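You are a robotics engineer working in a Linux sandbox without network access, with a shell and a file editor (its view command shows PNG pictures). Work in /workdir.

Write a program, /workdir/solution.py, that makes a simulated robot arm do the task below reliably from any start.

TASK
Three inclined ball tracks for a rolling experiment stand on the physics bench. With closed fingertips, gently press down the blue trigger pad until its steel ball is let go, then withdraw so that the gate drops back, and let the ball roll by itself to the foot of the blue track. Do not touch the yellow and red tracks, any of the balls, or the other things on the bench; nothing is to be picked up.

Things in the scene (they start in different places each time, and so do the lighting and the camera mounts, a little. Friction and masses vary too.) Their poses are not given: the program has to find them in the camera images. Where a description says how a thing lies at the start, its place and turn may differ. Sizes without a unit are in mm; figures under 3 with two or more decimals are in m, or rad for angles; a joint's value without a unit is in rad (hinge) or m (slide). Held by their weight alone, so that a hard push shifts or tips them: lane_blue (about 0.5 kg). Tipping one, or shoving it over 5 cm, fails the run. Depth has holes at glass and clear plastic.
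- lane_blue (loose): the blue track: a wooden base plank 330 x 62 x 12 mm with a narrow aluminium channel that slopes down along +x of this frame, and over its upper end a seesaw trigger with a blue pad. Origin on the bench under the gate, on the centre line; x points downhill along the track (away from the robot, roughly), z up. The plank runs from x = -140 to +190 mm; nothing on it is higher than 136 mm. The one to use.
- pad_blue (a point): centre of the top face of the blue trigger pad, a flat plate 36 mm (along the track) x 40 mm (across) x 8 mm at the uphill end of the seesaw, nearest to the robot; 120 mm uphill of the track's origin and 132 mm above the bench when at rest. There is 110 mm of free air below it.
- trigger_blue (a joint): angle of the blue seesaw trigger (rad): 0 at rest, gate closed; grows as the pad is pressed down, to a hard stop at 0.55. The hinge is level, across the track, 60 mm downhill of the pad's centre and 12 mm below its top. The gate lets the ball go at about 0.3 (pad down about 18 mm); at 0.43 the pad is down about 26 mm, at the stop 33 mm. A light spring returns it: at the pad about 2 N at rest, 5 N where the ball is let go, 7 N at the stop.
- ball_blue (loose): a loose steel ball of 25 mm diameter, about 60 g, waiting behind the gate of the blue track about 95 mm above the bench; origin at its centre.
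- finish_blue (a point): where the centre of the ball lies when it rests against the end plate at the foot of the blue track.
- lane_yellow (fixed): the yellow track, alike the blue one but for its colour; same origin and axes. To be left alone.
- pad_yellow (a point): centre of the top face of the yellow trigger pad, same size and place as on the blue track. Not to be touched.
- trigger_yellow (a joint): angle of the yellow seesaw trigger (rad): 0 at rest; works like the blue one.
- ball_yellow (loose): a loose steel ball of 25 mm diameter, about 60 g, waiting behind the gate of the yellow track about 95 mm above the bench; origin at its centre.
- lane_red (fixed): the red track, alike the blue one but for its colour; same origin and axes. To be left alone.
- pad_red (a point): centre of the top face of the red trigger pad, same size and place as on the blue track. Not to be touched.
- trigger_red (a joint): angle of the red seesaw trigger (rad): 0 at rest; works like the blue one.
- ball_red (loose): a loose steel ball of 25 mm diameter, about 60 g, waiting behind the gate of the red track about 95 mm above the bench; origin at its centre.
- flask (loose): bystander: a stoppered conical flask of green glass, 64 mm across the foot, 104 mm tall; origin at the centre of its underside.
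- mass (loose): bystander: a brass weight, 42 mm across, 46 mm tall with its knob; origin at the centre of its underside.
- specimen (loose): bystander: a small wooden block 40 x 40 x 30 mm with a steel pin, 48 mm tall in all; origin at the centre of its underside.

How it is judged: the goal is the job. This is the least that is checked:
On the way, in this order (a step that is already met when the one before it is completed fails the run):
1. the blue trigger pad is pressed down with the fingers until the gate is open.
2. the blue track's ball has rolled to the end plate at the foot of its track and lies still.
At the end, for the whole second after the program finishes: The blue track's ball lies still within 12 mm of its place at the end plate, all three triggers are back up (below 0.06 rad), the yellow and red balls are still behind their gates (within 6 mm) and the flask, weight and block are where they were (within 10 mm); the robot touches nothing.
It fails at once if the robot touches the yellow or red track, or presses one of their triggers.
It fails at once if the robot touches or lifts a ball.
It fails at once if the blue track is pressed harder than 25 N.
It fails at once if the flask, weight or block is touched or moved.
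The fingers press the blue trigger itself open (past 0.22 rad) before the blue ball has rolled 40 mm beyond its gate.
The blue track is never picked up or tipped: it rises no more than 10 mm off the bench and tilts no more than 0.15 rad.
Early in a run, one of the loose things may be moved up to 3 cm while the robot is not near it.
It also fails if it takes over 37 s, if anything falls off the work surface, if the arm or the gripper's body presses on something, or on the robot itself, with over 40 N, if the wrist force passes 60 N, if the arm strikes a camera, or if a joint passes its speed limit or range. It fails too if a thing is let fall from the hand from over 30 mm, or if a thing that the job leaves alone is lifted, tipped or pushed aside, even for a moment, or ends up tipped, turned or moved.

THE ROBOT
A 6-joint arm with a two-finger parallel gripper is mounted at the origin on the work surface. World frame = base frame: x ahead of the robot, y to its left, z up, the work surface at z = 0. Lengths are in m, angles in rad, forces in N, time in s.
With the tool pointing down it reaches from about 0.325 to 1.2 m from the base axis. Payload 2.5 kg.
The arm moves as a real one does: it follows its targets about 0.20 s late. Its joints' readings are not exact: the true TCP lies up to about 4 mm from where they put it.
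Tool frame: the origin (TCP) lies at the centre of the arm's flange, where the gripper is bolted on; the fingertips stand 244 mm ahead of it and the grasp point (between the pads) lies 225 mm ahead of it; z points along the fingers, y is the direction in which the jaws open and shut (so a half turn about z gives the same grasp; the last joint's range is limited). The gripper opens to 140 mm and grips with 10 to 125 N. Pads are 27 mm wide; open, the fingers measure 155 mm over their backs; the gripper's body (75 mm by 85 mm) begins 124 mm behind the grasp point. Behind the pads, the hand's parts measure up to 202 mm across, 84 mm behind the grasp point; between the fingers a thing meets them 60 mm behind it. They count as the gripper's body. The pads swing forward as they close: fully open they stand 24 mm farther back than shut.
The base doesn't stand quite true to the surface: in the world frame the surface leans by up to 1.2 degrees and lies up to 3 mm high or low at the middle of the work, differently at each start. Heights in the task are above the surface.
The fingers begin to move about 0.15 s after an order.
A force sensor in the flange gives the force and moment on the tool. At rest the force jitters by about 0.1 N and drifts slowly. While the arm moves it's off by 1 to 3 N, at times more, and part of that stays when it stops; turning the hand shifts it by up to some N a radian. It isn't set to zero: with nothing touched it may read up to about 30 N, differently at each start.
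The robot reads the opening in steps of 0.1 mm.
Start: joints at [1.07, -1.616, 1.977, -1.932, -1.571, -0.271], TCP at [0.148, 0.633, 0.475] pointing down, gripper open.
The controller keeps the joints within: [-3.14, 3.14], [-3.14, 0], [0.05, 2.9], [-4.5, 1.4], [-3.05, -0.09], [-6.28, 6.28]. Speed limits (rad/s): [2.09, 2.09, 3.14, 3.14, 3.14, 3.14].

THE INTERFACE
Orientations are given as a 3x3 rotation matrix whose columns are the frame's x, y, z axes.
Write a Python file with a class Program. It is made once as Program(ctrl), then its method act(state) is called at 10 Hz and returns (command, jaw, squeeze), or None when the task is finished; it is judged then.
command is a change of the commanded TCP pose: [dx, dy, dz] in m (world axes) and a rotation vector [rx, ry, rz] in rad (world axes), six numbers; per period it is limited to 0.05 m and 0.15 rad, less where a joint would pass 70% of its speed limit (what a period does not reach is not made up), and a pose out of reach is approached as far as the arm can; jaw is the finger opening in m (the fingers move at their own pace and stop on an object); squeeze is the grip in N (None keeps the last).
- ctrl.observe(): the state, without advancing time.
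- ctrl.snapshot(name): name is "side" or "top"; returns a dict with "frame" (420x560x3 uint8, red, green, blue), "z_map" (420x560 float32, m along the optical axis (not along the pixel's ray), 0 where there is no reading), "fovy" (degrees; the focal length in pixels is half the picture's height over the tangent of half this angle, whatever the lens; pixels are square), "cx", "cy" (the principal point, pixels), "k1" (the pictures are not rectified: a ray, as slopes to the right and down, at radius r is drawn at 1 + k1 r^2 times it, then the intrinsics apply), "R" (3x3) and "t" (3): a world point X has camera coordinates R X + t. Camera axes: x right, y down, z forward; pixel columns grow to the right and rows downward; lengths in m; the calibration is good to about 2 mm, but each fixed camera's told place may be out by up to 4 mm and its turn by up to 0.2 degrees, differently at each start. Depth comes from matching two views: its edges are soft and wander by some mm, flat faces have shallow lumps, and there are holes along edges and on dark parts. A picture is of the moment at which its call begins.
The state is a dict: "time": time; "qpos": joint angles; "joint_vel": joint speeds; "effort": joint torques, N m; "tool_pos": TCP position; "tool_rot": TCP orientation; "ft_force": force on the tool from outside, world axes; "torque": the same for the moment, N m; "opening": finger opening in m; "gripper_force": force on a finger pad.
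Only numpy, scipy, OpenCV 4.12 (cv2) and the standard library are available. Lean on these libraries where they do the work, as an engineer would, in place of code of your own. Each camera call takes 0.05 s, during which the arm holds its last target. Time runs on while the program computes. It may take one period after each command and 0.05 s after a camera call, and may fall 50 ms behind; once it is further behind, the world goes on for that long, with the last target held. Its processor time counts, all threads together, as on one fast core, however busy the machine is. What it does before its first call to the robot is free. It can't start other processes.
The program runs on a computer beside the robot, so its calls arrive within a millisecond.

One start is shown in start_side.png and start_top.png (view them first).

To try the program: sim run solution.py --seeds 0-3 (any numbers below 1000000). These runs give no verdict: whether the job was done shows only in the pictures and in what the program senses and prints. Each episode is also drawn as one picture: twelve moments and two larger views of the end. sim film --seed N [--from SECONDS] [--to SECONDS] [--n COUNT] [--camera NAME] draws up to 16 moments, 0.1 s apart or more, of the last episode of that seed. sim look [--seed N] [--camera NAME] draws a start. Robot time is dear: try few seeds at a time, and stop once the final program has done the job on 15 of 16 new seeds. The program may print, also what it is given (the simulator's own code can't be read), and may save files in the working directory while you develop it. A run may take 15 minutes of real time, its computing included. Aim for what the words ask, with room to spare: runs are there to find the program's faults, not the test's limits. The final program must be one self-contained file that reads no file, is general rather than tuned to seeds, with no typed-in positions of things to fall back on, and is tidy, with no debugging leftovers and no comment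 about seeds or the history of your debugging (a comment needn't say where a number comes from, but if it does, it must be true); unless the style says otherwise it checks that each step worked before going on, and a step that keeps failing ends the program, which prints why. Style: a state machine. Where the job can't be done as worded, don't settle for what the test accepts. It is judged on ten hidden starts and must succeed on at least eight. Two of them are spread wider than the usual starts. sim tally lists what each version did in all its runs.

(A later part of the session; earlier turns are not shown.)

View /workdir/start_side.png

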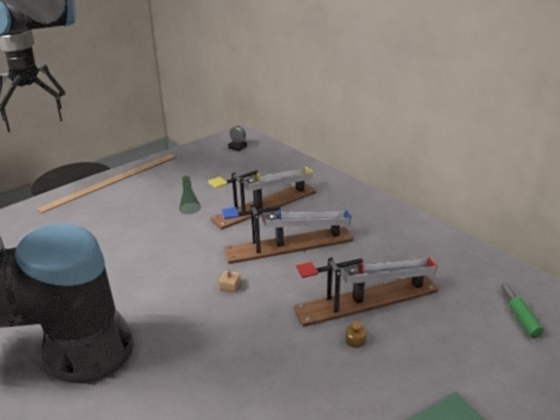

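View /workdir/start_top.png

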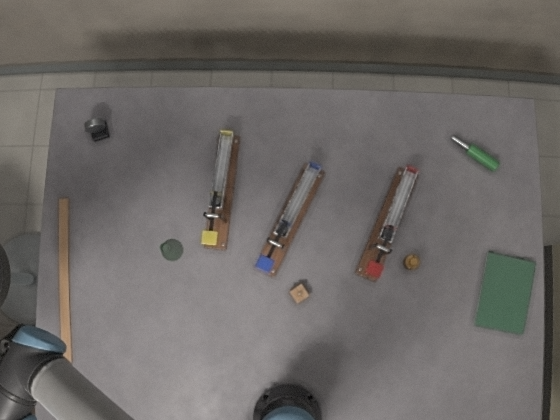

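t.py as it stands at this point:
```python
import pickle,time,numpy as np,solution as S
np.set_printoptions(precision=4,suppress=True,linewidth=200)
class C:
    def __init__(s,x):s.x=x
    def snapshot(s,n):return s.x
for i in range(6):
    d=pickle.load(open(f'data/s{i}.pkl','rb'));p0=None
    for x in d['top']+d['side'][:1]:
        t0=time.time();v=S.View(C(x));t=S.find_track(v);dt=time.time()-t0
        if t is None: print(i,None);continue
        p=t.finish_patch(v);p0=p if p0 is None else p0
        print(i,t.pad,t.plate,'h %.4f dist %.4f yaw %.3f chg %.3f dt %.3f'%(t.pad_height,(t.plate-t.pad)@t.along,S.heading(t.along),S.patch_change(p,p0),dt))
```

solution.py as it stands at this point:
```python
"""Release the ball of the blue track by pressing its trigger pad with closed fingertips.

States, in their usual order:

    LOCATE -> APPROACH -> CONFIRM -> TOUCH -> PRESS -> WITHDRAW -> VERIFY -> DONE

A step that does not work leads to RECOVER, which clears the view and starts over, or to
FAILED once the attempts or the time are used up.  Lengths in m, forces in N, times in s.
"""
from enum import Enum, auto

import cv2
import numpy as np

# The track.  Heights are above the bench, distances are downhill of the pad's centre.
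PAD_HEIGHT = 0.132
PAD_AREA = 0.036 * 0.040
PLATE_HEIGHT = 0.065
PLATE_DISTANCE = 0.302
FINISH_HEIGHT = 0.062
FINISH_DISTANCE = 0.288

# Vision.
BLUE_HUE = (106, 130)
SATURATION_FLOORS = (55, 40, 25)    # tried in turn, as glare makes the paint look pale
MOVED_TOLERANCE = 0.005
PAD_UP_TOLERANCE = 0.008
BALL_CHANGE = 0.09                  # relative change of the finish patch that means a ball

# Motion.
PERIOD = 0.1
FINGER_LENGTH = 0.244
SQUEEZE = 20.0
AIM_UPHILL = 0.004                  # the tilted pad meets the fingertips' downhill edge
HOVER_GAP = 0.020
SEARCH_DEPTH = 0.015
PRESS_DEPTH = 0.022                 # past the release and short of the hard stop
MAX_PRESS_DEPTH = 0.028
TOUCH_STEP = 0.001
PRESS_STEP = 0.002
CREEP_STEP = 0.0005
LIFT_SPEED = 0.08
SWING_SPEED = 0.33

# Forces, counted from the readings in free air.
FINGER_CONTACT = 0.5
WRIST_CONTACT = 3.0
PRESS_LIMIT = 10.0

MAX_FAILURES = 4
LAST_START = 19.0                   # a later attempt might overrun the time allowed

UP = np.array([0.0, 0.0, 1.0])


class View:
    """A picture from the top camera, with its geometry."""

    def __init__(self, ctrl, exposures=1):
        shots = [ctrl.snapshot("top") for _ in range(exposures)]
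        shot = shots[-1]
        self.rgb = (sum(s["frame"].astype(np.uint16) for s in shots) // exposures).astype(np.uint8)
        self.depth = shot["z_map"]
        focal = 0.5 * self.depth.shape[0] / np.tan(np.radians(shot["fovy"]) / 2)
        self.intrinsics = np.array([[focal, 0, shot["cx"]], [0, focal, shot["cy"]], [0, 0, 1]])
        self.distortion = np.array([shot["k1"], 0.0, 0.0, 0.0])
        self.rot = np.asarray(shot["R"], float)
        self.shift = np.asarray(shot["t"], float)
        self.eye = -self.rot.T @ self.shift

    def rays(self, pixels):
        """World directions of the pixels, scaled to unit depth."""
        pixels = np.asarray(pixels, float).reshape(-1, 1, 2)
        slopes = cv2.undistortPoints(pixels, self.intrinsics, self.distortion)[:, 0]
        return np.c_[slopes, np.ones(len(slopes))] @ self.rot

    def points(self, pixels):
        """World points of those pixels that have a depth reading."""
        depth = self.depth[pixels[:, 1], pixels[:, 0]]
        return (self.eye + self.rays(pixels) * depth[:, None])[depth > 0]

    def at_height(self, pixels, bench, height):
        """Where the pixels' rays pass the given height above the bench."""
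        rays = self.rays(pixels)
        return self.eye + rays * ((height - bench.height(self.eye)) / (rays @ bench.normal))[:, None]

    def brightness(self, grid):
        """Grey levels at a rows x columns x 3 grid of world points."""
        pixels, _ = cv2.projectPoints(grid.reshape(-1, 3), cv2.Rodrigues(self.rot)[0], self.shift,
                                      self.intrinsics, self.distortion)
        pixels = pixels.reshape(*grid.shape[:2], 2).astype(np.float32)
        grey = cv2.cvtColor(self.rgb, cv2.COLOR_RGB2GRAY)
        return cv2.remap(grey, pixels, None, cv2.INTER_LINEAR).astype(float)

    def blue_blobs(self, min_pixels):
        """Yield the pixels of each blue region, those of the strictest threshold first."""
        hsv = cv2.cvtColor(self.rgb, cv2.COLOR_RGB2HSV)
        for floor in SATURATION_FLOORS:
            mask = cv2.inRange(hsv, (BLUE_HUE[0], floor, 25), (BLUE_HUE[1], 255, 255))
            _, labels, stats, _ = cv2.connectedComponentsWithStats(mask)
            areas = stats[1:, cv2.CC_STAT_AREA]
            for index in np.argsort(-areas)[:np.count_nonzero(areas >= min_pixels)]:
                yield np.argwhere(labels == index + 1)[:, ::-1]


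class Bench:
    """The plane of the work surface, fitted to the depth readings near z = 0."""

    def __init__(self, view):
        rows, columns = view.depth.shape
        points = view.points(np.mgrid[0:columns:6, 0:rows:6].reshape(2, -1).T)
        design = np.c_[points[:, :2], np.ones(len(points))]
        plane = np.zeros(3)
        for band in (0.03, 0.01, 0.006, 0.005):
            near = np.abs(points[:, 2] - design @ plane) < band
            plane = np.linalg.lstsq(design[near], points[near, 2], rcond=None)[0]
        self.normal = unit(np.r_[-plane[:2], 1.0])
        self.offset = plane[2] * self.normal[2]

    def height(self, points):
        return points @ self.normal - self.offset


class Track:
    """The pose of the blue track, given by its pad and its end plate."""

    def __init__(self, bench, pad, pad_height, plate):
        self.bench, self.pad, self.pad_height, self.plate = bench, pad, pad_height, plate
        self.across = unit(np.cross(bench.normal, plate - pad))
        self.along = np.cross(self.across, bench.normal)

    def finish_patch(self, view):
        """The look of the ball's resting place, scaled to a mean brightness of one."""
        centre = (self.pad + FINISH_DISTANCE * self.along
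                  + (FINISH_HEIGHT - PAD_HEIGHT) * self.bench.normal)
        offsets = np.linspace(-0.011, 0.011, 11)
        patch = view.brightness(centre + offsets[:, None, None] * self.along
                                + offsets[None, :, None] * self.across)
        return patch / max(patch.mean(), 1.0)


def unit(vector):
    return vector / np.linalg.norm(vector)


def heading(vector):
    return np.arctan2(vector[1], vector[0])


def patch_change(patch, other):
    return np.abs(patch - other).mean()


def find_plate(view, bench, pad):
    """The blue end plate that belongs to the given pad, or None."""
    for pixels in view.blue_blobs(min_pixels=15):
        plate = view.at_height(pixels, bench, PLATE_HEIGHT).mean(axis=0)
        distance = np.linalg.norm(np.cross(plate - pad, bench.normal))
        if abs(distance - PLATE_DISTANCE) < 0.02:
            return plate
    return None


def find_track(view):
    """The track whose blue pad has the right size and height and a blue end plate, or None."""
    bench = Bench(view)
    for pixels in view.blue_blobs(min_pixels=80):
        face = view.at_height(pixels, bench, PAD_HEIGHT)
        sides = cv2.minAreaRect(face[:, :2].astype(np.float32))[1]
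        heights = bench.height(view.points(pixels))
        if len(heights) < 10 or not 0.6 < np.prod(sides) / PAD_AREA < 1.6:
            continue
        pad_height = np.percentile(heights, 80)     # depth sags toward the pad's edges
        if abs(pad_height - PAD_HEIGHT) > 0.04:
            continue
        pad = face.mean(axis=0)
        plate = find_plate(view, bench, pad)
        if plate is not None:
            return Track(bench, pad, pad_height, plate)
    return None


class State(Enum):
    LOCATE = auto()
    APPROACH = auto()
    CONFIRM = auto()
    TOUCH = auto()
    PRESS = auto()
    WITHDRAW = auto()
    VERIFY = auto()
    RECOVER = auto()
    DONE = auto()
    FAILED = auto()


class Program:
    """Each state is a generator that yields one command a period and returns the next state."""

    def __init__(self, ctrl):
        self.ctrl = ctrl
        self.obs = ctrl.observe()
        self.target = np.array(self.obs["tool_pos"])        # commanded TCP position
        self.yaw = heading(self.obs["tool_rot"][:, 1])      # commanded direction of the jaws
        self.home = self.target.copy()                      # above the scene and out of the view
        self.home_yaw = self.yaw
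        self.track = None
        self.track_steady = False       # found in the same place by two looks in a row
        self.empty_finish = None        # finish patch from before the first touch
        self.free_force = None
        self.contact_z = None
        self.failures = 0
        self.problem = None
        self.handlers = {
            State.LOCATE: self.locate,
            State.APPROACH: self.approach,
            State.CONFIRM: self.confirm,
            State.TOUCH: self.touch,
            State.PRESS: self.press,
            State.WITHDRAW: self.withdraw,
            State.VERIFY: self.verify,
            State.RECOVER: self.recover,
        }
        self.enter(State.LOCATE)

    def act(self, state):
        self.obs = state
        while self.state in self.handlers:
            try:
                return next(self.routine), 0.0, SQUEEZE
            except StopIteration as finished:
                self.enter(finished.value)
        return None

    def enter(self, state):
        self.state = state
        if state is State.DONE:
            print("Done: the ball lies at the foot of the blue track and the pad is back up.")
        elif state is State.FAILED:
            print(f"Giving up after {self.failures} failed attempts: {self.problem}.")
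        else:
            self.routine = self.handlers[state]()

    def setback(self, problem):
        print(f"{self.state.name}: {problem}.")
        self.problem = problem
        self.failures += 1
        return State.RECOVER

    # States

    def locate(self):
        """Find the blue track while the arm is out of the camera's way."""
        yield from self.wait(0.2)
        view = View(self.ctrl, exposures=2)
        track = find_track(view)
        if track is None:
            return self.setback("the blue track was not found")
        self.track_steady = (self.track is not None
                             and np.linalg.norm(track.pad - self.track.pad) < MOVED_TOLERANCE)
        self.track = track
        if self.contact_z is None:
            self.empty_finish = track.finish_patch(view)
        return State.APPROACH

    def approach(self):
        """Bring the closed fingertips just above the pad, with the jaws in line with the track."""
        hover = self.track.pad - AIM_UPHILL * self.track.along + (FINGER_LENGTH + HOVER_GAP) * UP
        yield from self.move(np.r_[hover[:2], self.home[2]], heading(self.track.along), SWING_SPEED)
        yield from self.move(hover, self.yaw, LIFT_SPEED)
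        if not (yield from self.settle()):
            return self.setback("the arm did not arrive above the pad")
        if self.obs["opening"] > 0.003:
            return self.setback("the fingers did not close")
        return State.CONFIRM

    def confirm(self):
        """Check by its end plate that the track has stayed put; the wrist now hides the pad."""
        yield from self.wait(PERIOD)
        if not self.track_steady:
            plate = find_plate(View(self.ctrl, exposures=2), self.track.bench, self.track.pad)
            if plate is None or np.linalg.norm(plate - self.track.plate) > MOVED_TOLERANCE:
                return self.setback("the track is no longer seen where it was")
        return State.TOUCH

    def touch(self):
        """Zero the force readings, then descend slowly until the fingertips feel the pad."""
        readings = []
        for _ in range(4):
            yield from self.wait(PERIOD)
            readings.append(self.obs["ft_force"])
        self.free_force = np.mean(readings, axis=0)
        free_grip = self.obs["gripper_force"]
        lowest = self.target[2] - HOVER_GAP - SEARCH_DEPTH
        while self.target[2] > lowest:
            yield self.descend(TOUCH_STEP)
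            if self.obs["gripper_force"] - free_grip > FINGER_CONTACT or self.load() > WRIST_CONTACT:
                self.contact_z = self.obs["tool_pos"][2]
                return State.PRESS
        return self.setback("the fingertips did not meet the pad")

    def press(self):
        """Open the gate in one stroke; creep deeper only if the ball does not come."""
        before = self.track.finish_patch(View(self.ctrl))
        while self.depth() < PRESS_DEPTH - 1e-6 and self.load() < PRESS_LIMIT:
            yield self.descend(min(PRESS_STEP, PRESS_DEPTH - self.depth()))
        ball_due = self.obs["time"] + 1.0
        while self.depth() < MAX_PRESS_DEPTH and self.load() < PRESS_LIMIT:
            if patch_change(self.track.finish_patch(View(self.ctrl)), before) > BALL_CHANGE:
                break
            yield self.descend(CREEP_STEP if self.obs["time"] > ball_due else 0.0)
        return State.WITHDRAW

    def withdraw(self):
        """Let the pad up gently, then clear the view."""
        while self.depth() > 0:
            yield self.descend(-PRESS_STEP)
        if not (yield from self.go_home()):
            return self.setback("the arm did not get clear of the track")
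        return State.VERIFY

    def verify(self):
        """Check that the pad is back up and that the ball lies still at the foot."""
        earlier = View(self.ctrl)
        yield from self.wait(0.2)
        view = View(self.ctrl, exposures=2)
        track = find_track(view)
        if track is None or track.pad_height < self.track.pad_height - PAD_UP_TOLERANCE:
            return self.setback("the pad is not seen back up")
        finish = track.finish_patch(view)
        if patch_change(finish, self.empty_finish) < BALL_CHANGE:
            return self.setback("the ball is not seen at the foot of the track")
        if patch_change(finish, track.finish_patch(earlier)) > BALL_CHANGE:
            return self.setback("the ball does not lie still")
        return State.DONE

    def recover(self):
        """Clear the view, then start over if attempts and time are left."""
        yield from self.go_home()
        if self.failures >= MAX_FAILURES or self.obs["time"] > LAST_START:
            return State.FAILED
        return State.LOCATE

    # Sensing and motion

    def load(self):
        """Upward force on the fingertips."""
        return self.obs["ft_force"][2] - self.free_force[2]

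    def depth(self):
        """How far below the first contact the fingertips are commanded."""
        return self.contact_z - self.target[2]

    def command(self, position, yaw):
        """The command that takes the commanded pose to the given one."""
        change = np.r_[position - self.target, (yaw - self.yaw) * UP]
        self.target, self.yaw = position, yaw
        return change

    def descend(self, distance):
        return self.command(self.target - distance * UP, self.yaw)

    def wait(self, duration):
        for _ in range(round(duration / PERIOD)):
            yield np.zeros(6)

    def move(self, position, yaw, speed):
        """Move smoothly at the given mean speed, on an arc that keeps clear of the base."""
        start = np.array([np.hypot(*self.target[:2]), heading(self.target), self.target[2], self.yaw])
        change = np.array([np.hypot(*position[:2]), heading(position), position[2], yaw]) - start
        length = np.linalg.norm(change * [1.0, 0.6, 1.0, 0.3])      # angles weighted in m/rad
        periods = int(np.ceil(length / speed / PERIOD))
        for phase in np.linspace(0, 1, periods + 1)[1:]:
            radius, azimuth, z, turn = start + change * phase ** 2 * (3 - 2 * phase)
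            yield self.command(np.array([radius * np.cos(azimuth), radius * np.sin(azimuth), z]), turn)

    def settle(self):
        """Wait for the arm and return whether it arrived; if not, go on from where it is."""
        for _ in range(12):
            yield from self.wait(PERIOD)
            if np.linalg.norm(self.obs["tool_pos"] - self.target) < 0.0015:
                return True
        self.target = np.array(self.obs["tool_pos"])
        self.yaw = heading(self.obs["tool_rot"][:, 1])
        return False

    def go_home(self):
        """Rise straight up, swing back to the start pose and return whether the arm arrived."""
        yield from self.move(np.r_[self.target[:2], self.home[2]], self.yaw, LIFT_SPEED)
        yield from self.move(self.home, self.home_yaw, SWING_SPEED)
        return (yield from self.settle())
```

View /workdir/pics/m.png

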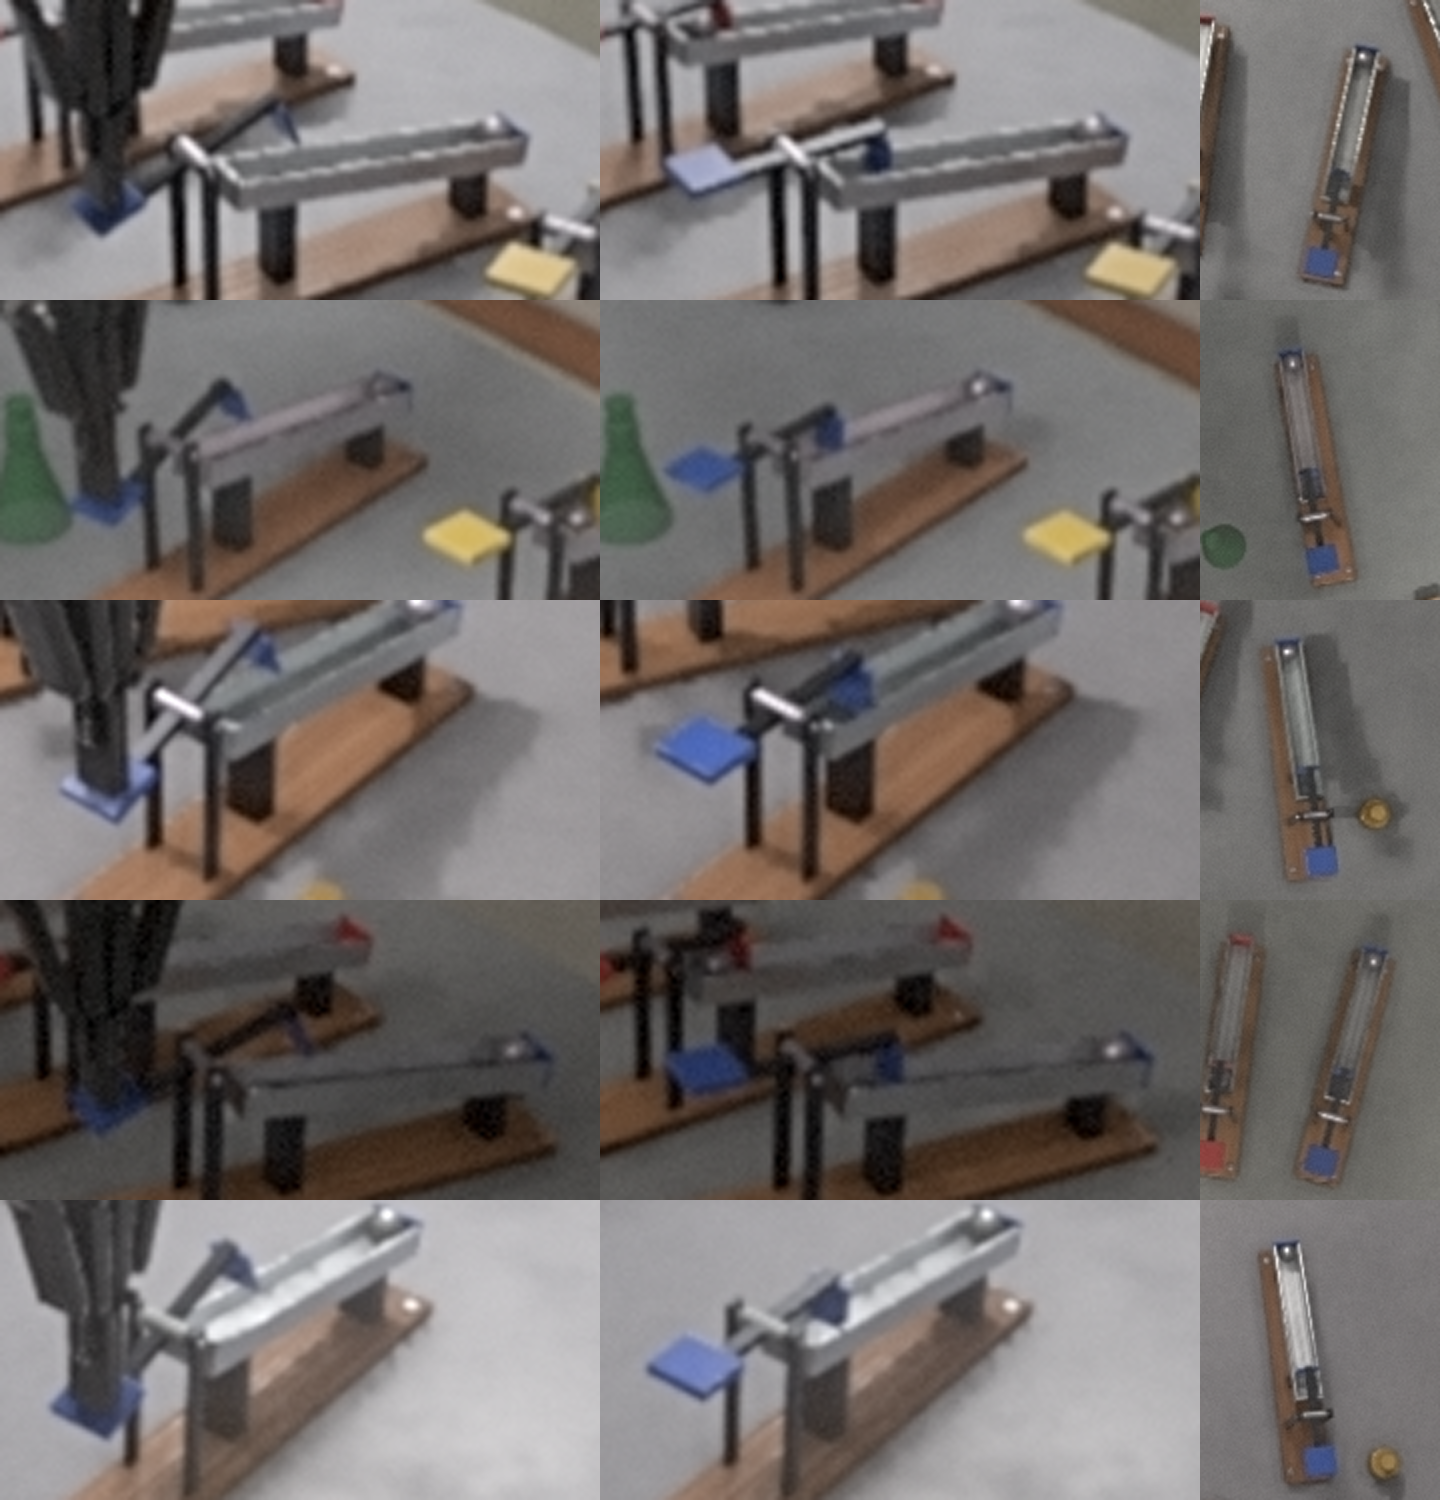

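```bash
cd /workdir; python3 - <<'E'
s=open('solution.py').read()
a=s.index('def find_track(view):');b=s.index('class State(')
s=s[:a]+'''def find_pads(view, bench):
    """Yield the centre and measured height of each blue thing as large and as high as the pad."""
    for pixels in view.blue_blobs(min_pixels=80):
        face = view.at_height(pixels, bench, PAD_HEIGHT)
        sides = cv2.minAreaRect(face[:, :2].astype(np.float32))[1]
        heights = bench.height(view.points(pixels))
        if len(heights) >= 10 and 0.6 < np.prod(sides) / PAD_AREA < 1.6:
            height = np.percentile(heights, 80)     # depth sags toward the pad's edges
            if abs(height - PAD_HEIGHT) < 0.04:
                yield face.mean(axis=0), height


def find_track(view):
    """The track that has both a blue pad and a blue end plate, or None."""
    bench = Bench(view)
    for pad, height in find_pads(view, bench):
        plate = find_plate(view, bench, pad)
        if plate is not None:
            return Track(bench, pad, height, plate)
    return None


'''+s[b:]
a=s.index("        track = find_track(view)\n        if track is None or");b=s.index('            return self.setback("the ball does not lie still")')
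s=s[:a]+'''        track = self.track
        if not any(height > track.pad_height - PAD_UP_TOLERANCE
                   for _, height in find_pads(view, track.bench)):
            return self.setback("the pad is not seen back up")
        finish = track.finish_patch(view)
        if patch_change(finish, self.empty_finish) < BALL_CHANGE:
            return self.setback("the ball is not seen at the foot of the track")
        if patch_change(finish, track.finish_patch(earlier)) > BALL_CHANGE:
'''+s[b:]
s=s.replace('''        ball_due = self.obs["time"] + 1.0''','''        yield from self.wait(0.3)
        ball_due = self.obs["time"] + 0.6''')
s=s.replace('SWING_SPEED = 0.33','SWING_SPEED = 0.45').replace('LIFT_SPEED = 0.08','LIFT_SPEED = 0.10').replace('LAST_START = 19.0','LAST_START = 17.0').replace('BALL_CHANGE = 0.09 ','BALL_CHANGE = 0.11 ')
open('solution.py','w').write(s)
E
cat > t2.py <<'E'
import pickle,numpy as np,solution as S
class C:
    def __init__(s,x):s.x=x
    def snapshot(s,n):return s.x
g=np.random.default_rng(0)
T={'dark':lambda f:f*.45+g.normal(0,1.5,f.shape),'bright':lambda f:f*1.7,'haze':lambda f:f+80,'warm':lambda f:f*[1.1,1,.87],'cool':lambda f:f*[.9,.97,1.12],'green':lambda f:f*[.95,1.08,.95],'pink':lambda f:f*[1.06,.93,1.06]}
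for k,F in T.items():
    o=[]
    for i in range(6):
        x=pickle.load(open(f'data/s{i}.pkl','rb'))['top'][0];t0=S.find_track(S.View(C(x)))
        t=S.find_track(S.View(C(dict(x,frame=np.clip(F(x['frame']*1.),0,255).astype('u1')))))
        o.append(t and '%.1f/%.1f'%(np.linalg.norm(t.pad-t0.pad)*1e3,np.linalg.norm(t.plate-t0.plate)*1e3))
    print(k,o)
E
python3 t2.py
cat solution.py dbg_tail.py > dbg.py; cp dbg.py inj.py; cat >> inj.py <<'E'
_f2=find_track;N=[0]
def find_track(v):
    t=_f2(v);N[0]+=1
    if N[0]==1: t.pad=t.pad+[.015,.02,0];t.plate=t.plate+[.015,.02,0]
    return t
E
sim run inj.py --seeds 7; cp dbg.py inj2.py; echo "PRESS_DEPTH=0.004;MAX_PRESS_DEPTH=0.007" >> inj2.py; sim run inj2.py --seeds 2
```

```text
dark ['0.5/0.5', '0.2/0.4', '0.8/1.9', '0.3/1.5', '0.5/0.4', '0.5/0.1']
bright ['0.0/0.0', '0.1/0.2', '0.2/0.4', '0.2/0.0', '0.0/0.0', '0.1/0.0']
haze ['0.2/0.6', '0.4/1.1', '0.7/0.6', '0.2/1.3', '0.3/0.1', '0.6/0.5']
warm ['0.4/0.6', '0.5/1.5', '0.4/0.9', None, '0.5/1.0', '0.4/1.4']
cool ['0.4/1.3', '0.1/1.5', '2.3/1.4', '0.5/2.9', '2.1/0.7', '2.1/2.6']
green [None, None, '0.4/0.7', None, None, None]
pink ['0.3/0.8', '0.2/0.4', '1.8/1.1', '0.1/0.6', '1.3/0.8', '1.0/0.6']
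seed 7: stopped at 18.60 s: the program stopped with an error, or used up its computing time (18.6 s)
  peaks (forces smoothed over 0.04 s; joint_speed as a share of its limit): {'wrist_N': 1.66, 'joint_speed': 0.5}
  printed:
    Traceback (most recent call last):
      File "/workdir/inj.py", line 232, in act
        return next(self.routine), 0.0, SQUEEZE
               ~~~~^^^^^^^^^^^^^^
    StopIteration: State.FAILED
    
    During handling of the above exception, another exception occurred:
    
    Traceback (most recent call last):
      File "/workdir/inj.py", line 421, in act
        r=_P.act(s,st)
      File "/workdir/inj.py", line 234, in act
        self.enter(finished.value)
        ~~~~~~~~~~^^^^^^^^^^^^^^^^
      File "/workdir/inj.py", line 418, in enter
        n='data/r_%d.pkl'%abs(s.side['t'][0]*1e6);print(n);pickle.dump((IM,s.side,s.track.pad,s.ctrl.snapshot('side'),s.ctrl.snapshot('top')),open(n,'wb'))
                              ^^^^^^
    AttributeError: 'Program' object has no attribute 'side'
        LOCATE@0.0 plate[ 0.7281 -0.1931] pad[ 0.4298 -0.2295  0.1293] h0.1250
    APPROACH: the arm did not arrive above the pad.
        APPROACH@0.2
        RECOVER@4.9
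        LOCATE@9.3 plate[ 0.7276 -0.1928] pad[ 0.4299 -0.2297  0.1293] h0.1252
    APPROACH: the arm did not arrive above the pad.
        APPROACH@9.5
        RECOVER@14.1
seed 7 drawn, picture: /workdir/pics/film_14_7.png
1 run
seed 2: stopped at 20.80 s: the program stopped with an error, or used up its computing time (20.8 s)
  peaks (forces smoothed over 0.04 s; joint_speed as a share of its limit): {'wrist_N': 2.22, 'joint_speed': 0.47}
  printed:
    Traceback (most recent call last):
      File "/workdir/inj2.py", line 232, in act
        return next(self.routine), 0.0, SQUEEZE
               ~~~~^^^^^^^^^^^^^^
    StopIteration: State.FAILED
    
    During handling of the above exception, another exception occurred:
    
    Traceback (most recent call last):
      File "/workdir/inj2.py", line 421, in act
        r=_P.act(s,st)
      File "/workdir/inj2.py", line 234, in act
        self.enter(finished.value)
        ~~~~~~~~~~^^^^^^^^^^^^^^^^
      File "/workdir/inj2.py", line 418, in enter
        n='data/r_%d.pkl'%abs(s.side['t'][0]*1e6);print(n);pickle.dump((IM,s.side,s.track.pad,s.ctrl.snapshot('side'),s.ctrl.snapshot('top')),open(n,'wb'))
                              ^^^^^^
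    AttributeError: 'Program' object has no attribute 'side'
        LOCATE@0.0 plate[0.7283 0.0993] pad[0.4405 0.187  0.1366] h0.1308
    APPROACH: the arm did not arrive above the pad.
        APPROACH@0.2
        RECOVER@3.7
        LOCATE@7.0 plate[0.7283 0.0995] pad[0.4404 0.1869 0.1365] h0.1300
    APPROACH: the arm did not arrive above the pad.
        APPROACH@7.2
        RECOVER@10.6
        LOCATE@13.9 plate[0.7281 0.0988] pad[0.4405 0.1871 0.1366] h0.1301
    APPROACH: the arm did not arrive above the pad.
        APPROACH@14.1
        RECOVER@17.5
seed 2 drawn, picture: /workdir/pics/film_15_2.png
1 run
```

```bash
cd /workdir; python3 - <<'E'
s=open('solution.py').read()
a=s.index('    def move(');b=s.index('    def settle(')
s=s[:a]+'''    def move(self, position, yaw, speed):
        """Move with ramps up to the given top speed, on an arc that keeps clear of the base."""
        start = np.array([np.hypot(*self.target[:2]), heading(self.target), self.target[2], self.yaw])
        end = np.array([np.hypot(*position[:2]), heading(position), position[2], yaw])
        length = np.linalg.norm((end - start) * [1.0, max(start[0], end[0]), 1.0, speed / TURN_SPEED])
        steps = np.convolve(np.ones(int(length / speed / PERIOD) + 1), np.ones(RAMP_PERIODS))
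        for share in np.cumsum(steps) / steps.sum():
            radius, azimuth, z, turn = start + share * (end - start)
            yield self.command(np.array([radius * np.cos(azimuth), radius * np.sin(azimuth), z]), turn)

'''+s[b:]
s=s.replace('LIFT_SPEED = 0.10\nSWING_SPEED = 0.45\n','LIFT_SPEED = 0.15\nSWING_SPEED = 0.47                  # under the 0.05 m that one command may cover\nTURN_SPEED = 1.0                    # rad/s\nRAMP_PERIODS = 6\n')
s=s.replace('''        hsv = cv2.cvtColor(self.rgb, cv2.COLOR_RGB2HSV)
''','''        cast = np.median(self.rgb[::8, ::8], axis=(0, 1))   # the grey bench fills most of the view
        balanced = cv2.transform(self.rgb, np.diag(np.clip(cast.mean() / cast, 0.85, 1.15)))
        hsv = cv2.cvtColor(balanced, cv2.COLOR_RGB2HSV)
''')
open('solution.py','w').write(s)
E
python3 t2.py
sed -i "s/abs(s.side\['t'\]/abs(s.__dict__.setdefault('side',s.ctrl.snapshot('side'))['t']/" dbg_tail.py
tail -5 inj.py > inj_tail.py; cat solution.py dbg_tail.py > dbg.py; cat dbg.py inj_tail.py > inj.py
sim run inj.py --seeds 7; cp dbg.py inj2.py; echo "PRESS_DEPTH=0.004;MAX_PRESS_DEPTH=0.007" >> inj2.py; sim run inj2.py --seeds 2
```

```text
dark ['0.2/0.8', '0.4/0.5', '0.2/1.2', '0.3/0.3', '0.5/0.5', '0.3/0.2']
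bright ['0.2/0.0', '0.2/0.1', '0.2/0.4', '0.1/0.3', '0.2/0.0', '0.1/0.0']
haze ['0.2/0.8', '0.5/0.8', '0.2/0.4', '0.1/0.5', '0.5/0.3', '0.0/0.4']
warm ['0.2/0.3', '0.2/0.6', '0.5/0.5', '0.1/0.5', '0.1/0.3', '0.1/0.1']
cool ['0.3/0.0', '0.1/0.0', '0.2/0.2', '0.0/0.0', '0.2/0.0', '0.3/0.3']
green ['0.1/0.0', '0.1/0.2', '0.2/0.1', '0.1/0.7', '0.2/0.0', '0.2/0.2']
pink ['0.1/0.0', '0.2/0.2', '0.1/0.1', '0.1/0.7', '0.0/0.0', '0.2/0.0']
seed 7: ran (26.45 s)
  peaks (forces smoothed over 0.04 s; joint_speed as a share of its limit): {'wrist_N': 6.0, 'joint_speed': 0.36}
  printed:
        LOCATE@0.0 plate[ 0.7283 -0.1925] pad[ 0.4301 -0.2299  0.1293] h0.1248
        APPROACH@0.2
    CONFIRM: the track is no longer seen where it was.
        CONFIRM@4.7 plate[ 0.728  -0.1922]
        RECOVER@4.8
        LOCATE@9.5 plate[ 0.7279 -0.1922] pad[ 0.43   -0.2299  0.1293] h0.1300
        APPROACH@9.7
        CONFIRM@14.2 plate[ 0.7279 -0.1922]
        TOUCH@14.3
        PRESS@17.3 dz-0.0031 g1.1 2.8 2.4 2.6 2.6 3.2 2.5 3.8 4.6 4.2 4.7 5.3 5.2 5.4 5.5 c0.561
        WITHDRAW@18.8 depth0.0220 F[1.9 0.5 5.8]
        VERIFY@24.6 c0.573 c0.015
    data/r_398555.pkl
    Done: the ball lies at the foot of the blue track and the pad is back up.
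seed 7 drawn, picture: /workdir/pics/film_16_7.png
1 run
seed 2: ran (30.35 s)
  peaks (forces smoothed over 0.04 s; joint_speed as a share of its limit): {'wrist_N': 4.37, 'joint_speed': 0.36}
  printed:
        LOCATE@0.0 plate[0.7287 0.0989] pad[0.4407 0.1875 0.1366] h0.1306
        APPROACH@0.2
        CONFIRM@3.4 plate[0.7287 0.0989]
        TOUCH@3.5
        PRESS@6.7 dz-0.0051 g1.2 1.6 2.7 2.3 2.8 3.1 c0.037 2.6 c0.032 3.1 c0.034 3.1 c0.034 2.9 c0.038 2.9 c0.035 2.9 c0.034 3.0 c0.035 3.0 c0.035 2.8 c0.035 2.9 c0.038 2.6
        WITHDRAW@8.9 depth0.0070 F[-1.8  0.9  2.8]
    VERIFY: the ball is not seen at the foot of the track.
        VERIFY@12.8 c0.032
        RECOVER@13.1
        LOCATE@14.5 plate[0.7293 0.0985] pad[0.4414 0.1873 0.1367] h0.1305
        APPROACH@14.7
        CONFIRM@17.9
        TOUCH@18.0
        PRESS@21.1 dz-0.0051 g1.2 1.8 2.5 2.6 2.7 2.9 c0.035 3.0 c0.037 3.1 c0.035 2.9 c0.034 3.0 c0.037 3.1 c0.036 2.9 c0.035 2.8 c0.035 3.5 c0.031 3.2 c0.034 3.8 c0.041 4.1
        WITHDRAW@23.3 depth0.0070 F[-2.4  0.6  4. ]
    VERIFY: the ball is not seen at the foot of the track.
        VERIFY@27.2 c0.042
        RECOVER@27.5
    data/r_433036.pkl
    Giving up after 2 failed attempts: the ball is not seen at the foot of the track.
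seed 2 drawn, picture: /workdir/pics/film_17_2.png
1 run
```

```bash
cd /workdir; sed -i 's|^        steps = np.convolve|        if length < 1e-4:\n            return\n&|' solution.py; sim run solution.py --seeds 100-107
```

```text
seed 100: ran (15.55 s)
  peaks (forces smoothed over 0.04 s; joint_speed as a share of its limit): {'wrist_N': 5.44, 'joint_speed': 0.37}
  printed:
    Done: the ball lies at the foot of the blue track and the pad is back up.
seed 101: ran (15.95 s)
  peaks (forces smoothed over 0.04 s; joint_speed as a share of its limit): {'wrist_N': 6.1, 'joint_speed': 0.36}
  printed:
    Done: the ball lies at the foot of the blue track and the pad is back up.
seed 102: ran (16.25 s)
  peaks (forces smoothed over 0.04 s; joint_speed as a share of its limit): {'wrist_N': 6.59, 'joint_speed': 0.35}
  printed:
    Done: the ball lies at the foot of the blue track and the pad is back up.
seed 103: ran (17.35 s)
  peaks (forces smoothed over 0.04 s; joint_speed as a share of its limit): {'wrist_N': 6.21, 'joint_speed': 0.34}
  printed:
    Done: the ball lies at the foot of the blue track and the pad is back up.
seed 104: ran (14.85 s)
  peaks (forces smoothed over 0.04 s; joint_speed as a share of its limit): {'wrist_N': 5.46, 'joint_speed': 0.34}
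  printed:
    Done: the ball lies at the foot of the blue track and the pad is back up.
seed 105: ran (15.05 s)
  peaks (forces smoothed over 0.04 s; joint_speed as a share of its limit): {'wrist_N': 6.87, 'joint_speed': 0.35}
  printed:
    Done: the ball lies at the foot of the blue track and the pad is back up.
seed 106: ran (15.55 s)
  peaks (forces smoothed over 0.04 s; joint_speed as a share of its limit): {'wrist_N': 6.28, 'joint_speed': 0.36}
  printed:
    Done: the ball lies at the foot of the blue track and the pad is back up.
seed 107: ran (16.95 s)
  peaks (forces smoothed over 0.04 s; joint_speed as a share of its limit): {'wrist_N': 5.94, 'joint_speed': 0.36}
  printed:
    Done: the ball lies at the foot of the blue track and the pad is back up.
seed 100 drawn, picture: /workdir/pics/film_25_100.png
seed 101 drawn, picture: /workdir/pics/film_25_101.png
seed 102 drawn, picture: /workdir/pics/film_25_102.png
seed 103 drawn, picture: /workdir/pics/film_25_103.png
seed 104 drawn, picture: /workdir/pics/film_25_104.png
seed 105 drawn, picture: /workdir/pics/film_25_105.png
seed 106 drawn, picture: /workdir/pics/film_25_106.png
seed 107 drawn, picture: /workdir/pics/film_25_107.png
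8 run
```

```bash
cd /workdir; sim run solution.py --seeds 108-115 | grep -v drawn; python3 - <<'E'
import cv2,glob,numpy as np
T=[];S=[]
for i in range(100,116):
    im=cv2.imread(glob.glob(f'pics/film_*_{i}.png')[0])
    t=cv2.resize(im[765:1025,150:450],None,fx=1.6,fy=1.6,interpolation=cv2.INTER_CUBIC);cv2.putText(t,str(i),(4,20),0,.6,(0,255,255));T.append(t)
    t=cv2.resize(im[825:1045,780:1100],None,fx=1.55,fy=1.55,interpolation=cv2.INTER_CUBIC);cv2.putText(t,str(i),(4,20),0,.6,(0,255,255));S.append(t)
for n,A in(('T',T),('S',S)):cv2.imwrite(f'pics/{n}.png',np.vstack([np.hstack(A[i:i+4]) for i in range(0,16,4)]))
E
```

View /workdir/pics/T.png

View /workdir/pics/S.png

```text
seed 108: ran (17.35 s)
  peaks (forces smoothed over 0.04 s; joint_speed as a share of its limit): {'wrist_N': 5.81, 'joint_speed': 0.37}
  printed:
    Done: the ball lies at the foot of the blue track and the pad is back up.
seed 109: ran (16.05 s)
  peaks (forces smoothed over 0.04 s; joint_speed as a share of its limit): {'wrist_N': 5.76, 'joint_speed': 0.36}
  printed:
    Done: the ball lies at the foot of the blue track and the pad is back up.
seed 110: ran (16.8 s)
  peaks (forces smoothed over 0.04 s; joint_speed as a share of its limit): {'wrist_N': 5.16, 'joint_speed': 0.35}
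  printed:
    Done: the ball lies at the foot of the blue track and the pad is back up.
seed 111: ran (15.75 s)
  peaks (forces smoothed over 0.04 s; joint_speed as a share of its limit): {'wrist_N': 6.01, 'joint_speed': 0.38}
  printed:
    Done: the ball lies at the foot of the blue track and the pad is back up.
seed 112: ran (14.35 s)
  peaks (forces smoothed over 0.04 s; joint_speed as a share of its limit): {'wrist_N': 6.17, 'joint_speed': 0.35}
  printed:
    Done: the ball lies at the foot of the blue track and the pad is back up.
seed 113: ran (14.75 s)
  peaks (forces smoothed over 0.04 s; joint_speed as a share of its limit): {'wrist_N': 6.33, 'joint_speed': 0.37}
  printed:
    Done: the ball lies at the foot of the blue track and the pad is back up.
seed 114: ran (15.35 s)
  peaks (forces smoothed over 0.04 s; joint_speed as a share of its limit): {'wrist_N': 5.94, 'joint_speed': 0.36}
  printed:
    Done: the ball lies at the foot of the blue track and the pad is back up.
seed 115: ran (16.05 s)
  peaks (forces smoothed over 0.04 s; joint_speed as a share of its limit): {'wrist_N': 6.24, 'joint_speed': 0.37}
  printed:
    Done: the ball lies at the foot of the blue track and the pad is back up.
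8 run
```

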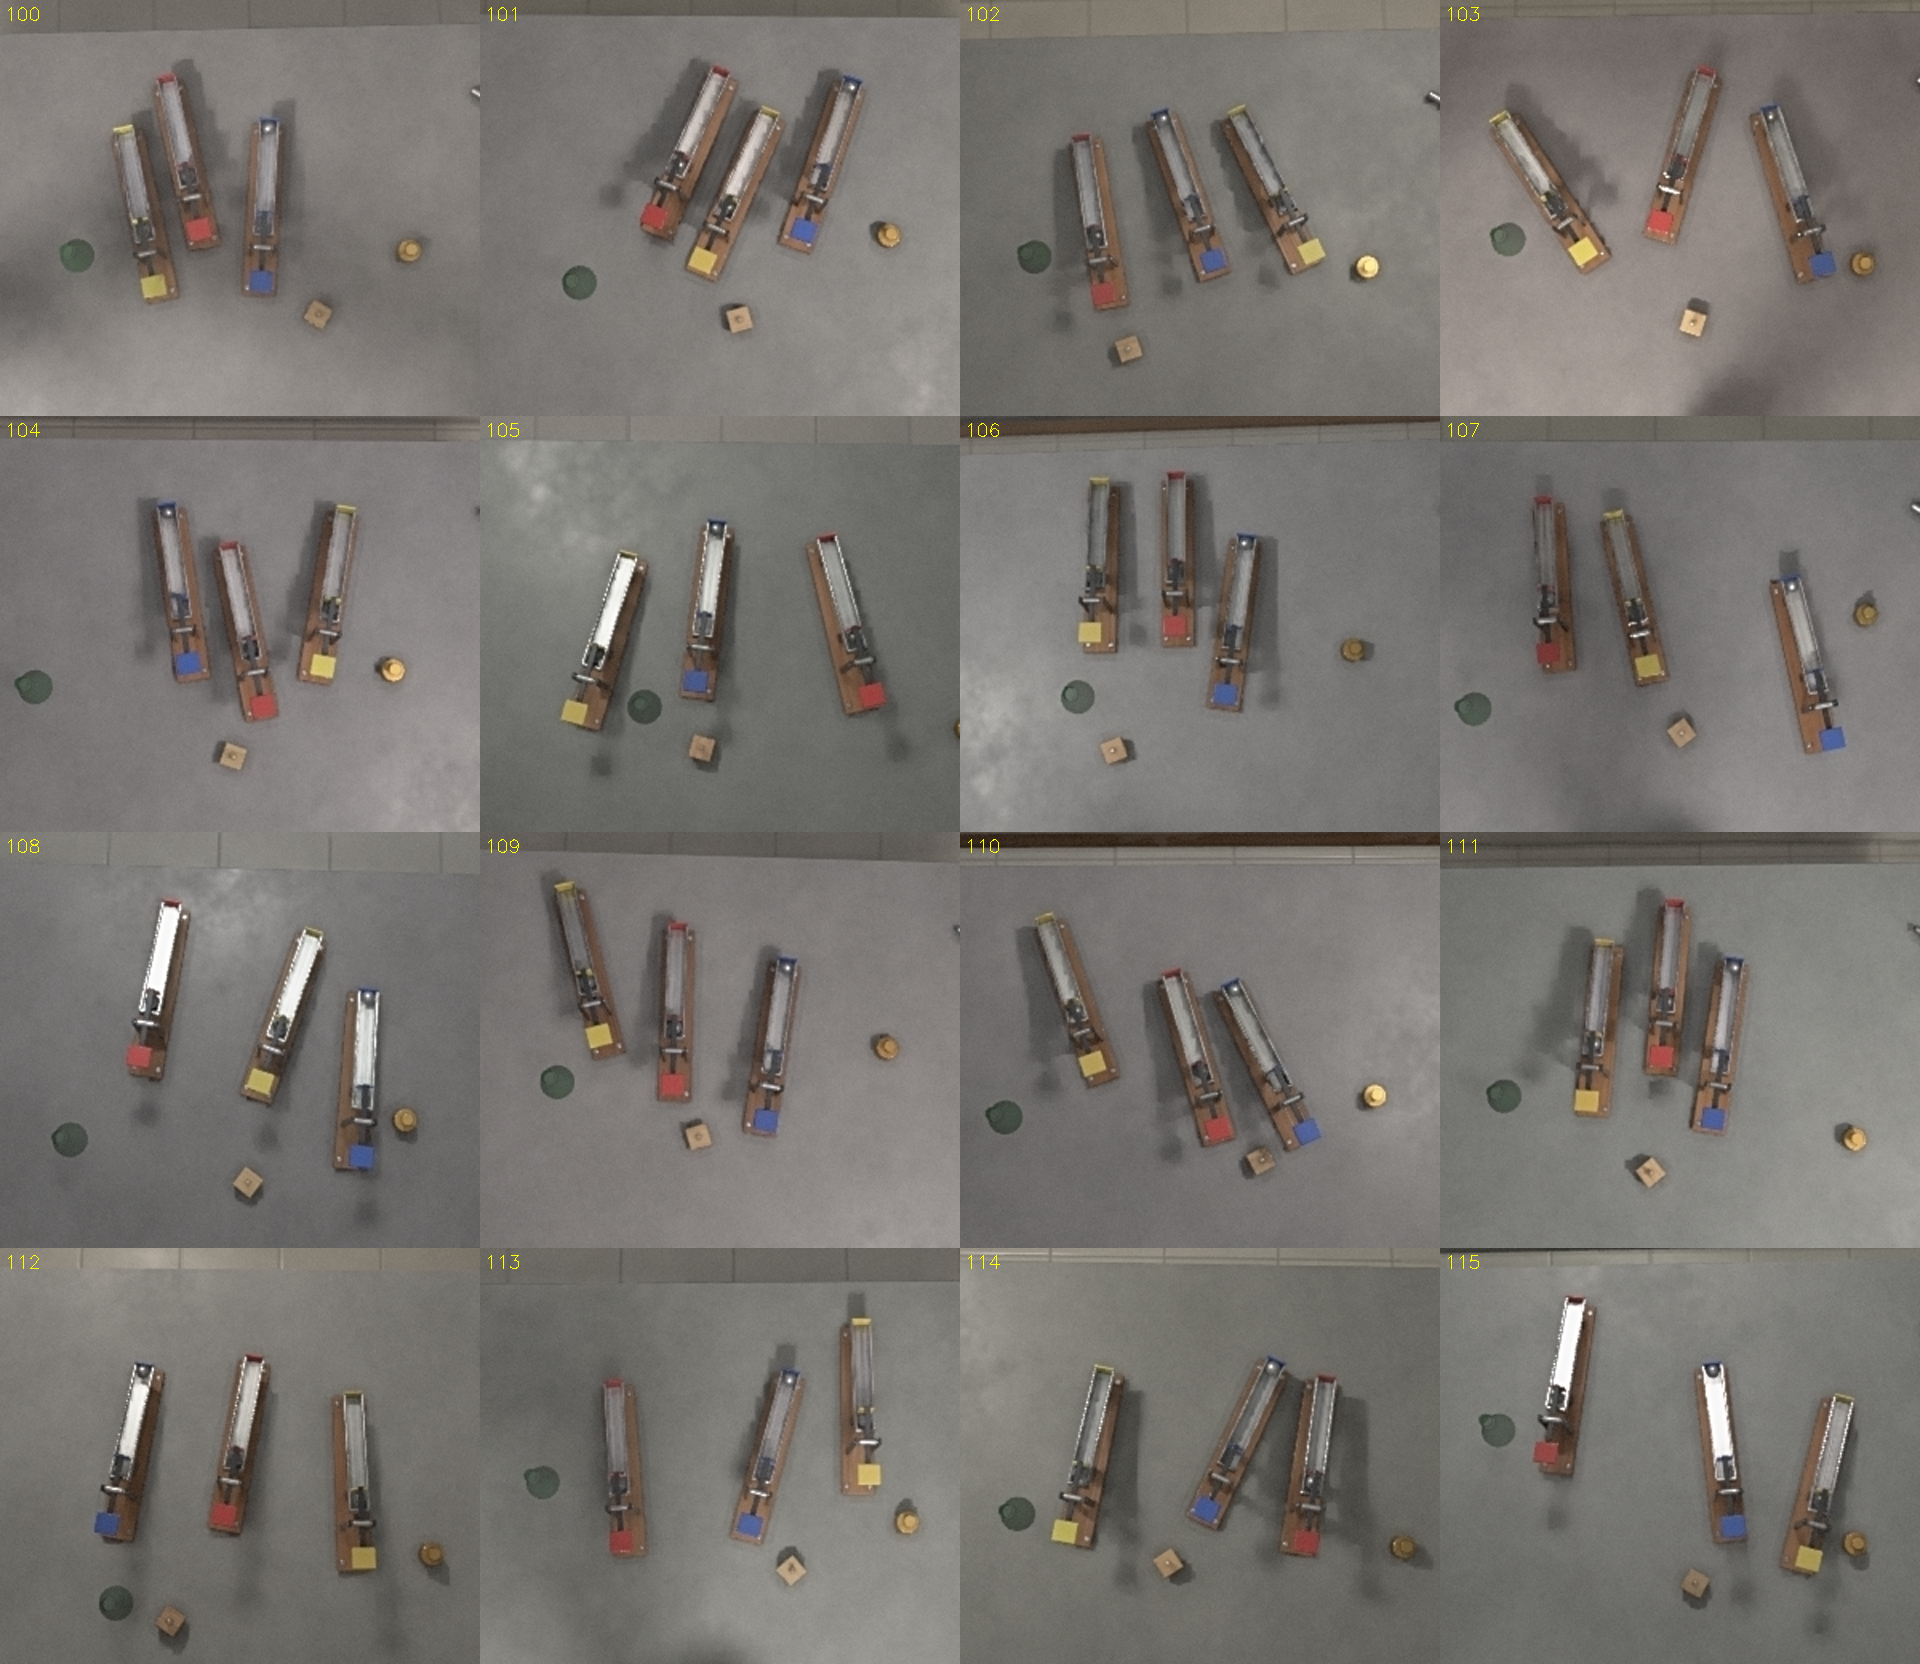

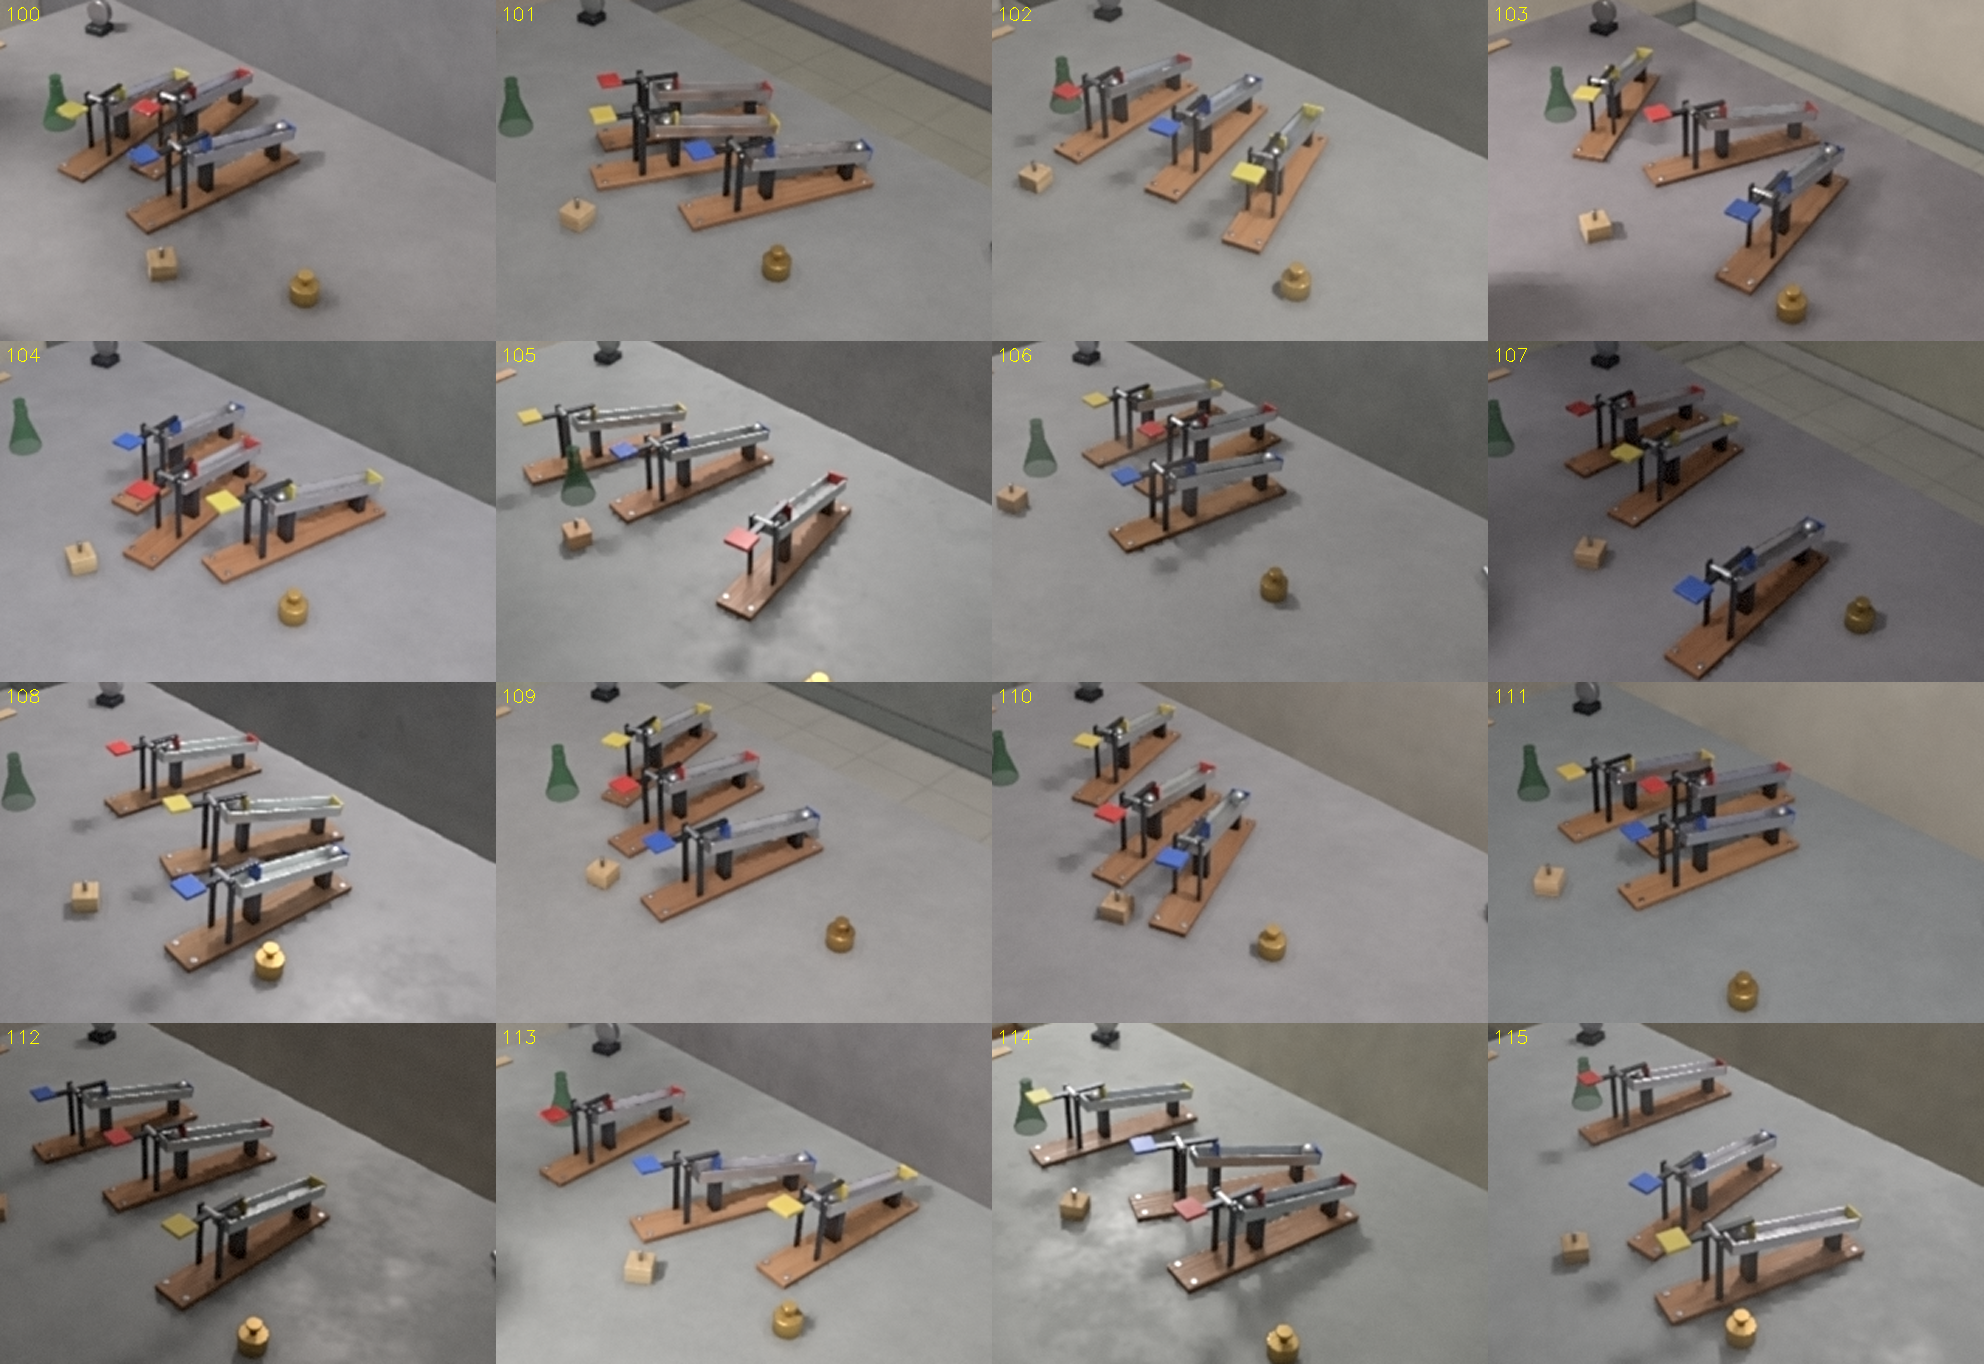

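```bash
cd /workdir; sim tally; rm -rf a.py v.py m.py t.py t2.py cap.py probe.py dbg*.py inj*.py data __pycache__; ls; grep -n "import\|open(\|seed" solution.py
```

```text
version 1, cap.py: 6 runs, on seeds 0-5; peak wrist force 0 N, highest fall 0 mm, largest shift of a thing to be left alone 0 mm
version 2, probe.py: 1 runs, on seeds 0; peak wrist force 7 N, highest fall 0 mm, largest shift of a thing to be left alone 0 mm
version 3, probe.py: 1 runs, on seeds 0; peak wrist force 7 N, highest fall 0 mm, largest shift of a thing to be left alone 0 mm
version 4, dbg.py: 5 runs, on seeds 3-7; peak wrist force 6 N, highest fall 0 mm, largest shift of a thing to be left alone 0 mm
version 5, inj.py: 1 runs, on seeds 7; peak wrist force 2 N, highest fall 0 mm, largest shift of a thing to be left alone 0 mm
version 6, inj2.py: 1 runs, on seeds 2; peak wrist force 2 N, highest fall 0 mm, largest shift of a thing to be left alone 0 mm
version 7, inj.py: 1 runs, on seeds 7; peak wrist force 6 N, highest fall 0 mm, largest shift of a thing to be left alone 0 mm
version 8, inj2.py: 1 runs, on seeds 2; peak wrist force 4 N, highest fall 0 mm, largest shift of a thing to be left alone 0 mm
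version 9, solution.py as it stands: 16 runs, on seeds 100-115; peak wrist force 7 N, highest fall 0 mm, largest shift of a thing to be left alone 0 mm
pics
solution.py
start_side.png
start_top.png
10:from enum import Enum, auto
12:import cv2
13:import numpy as np
```

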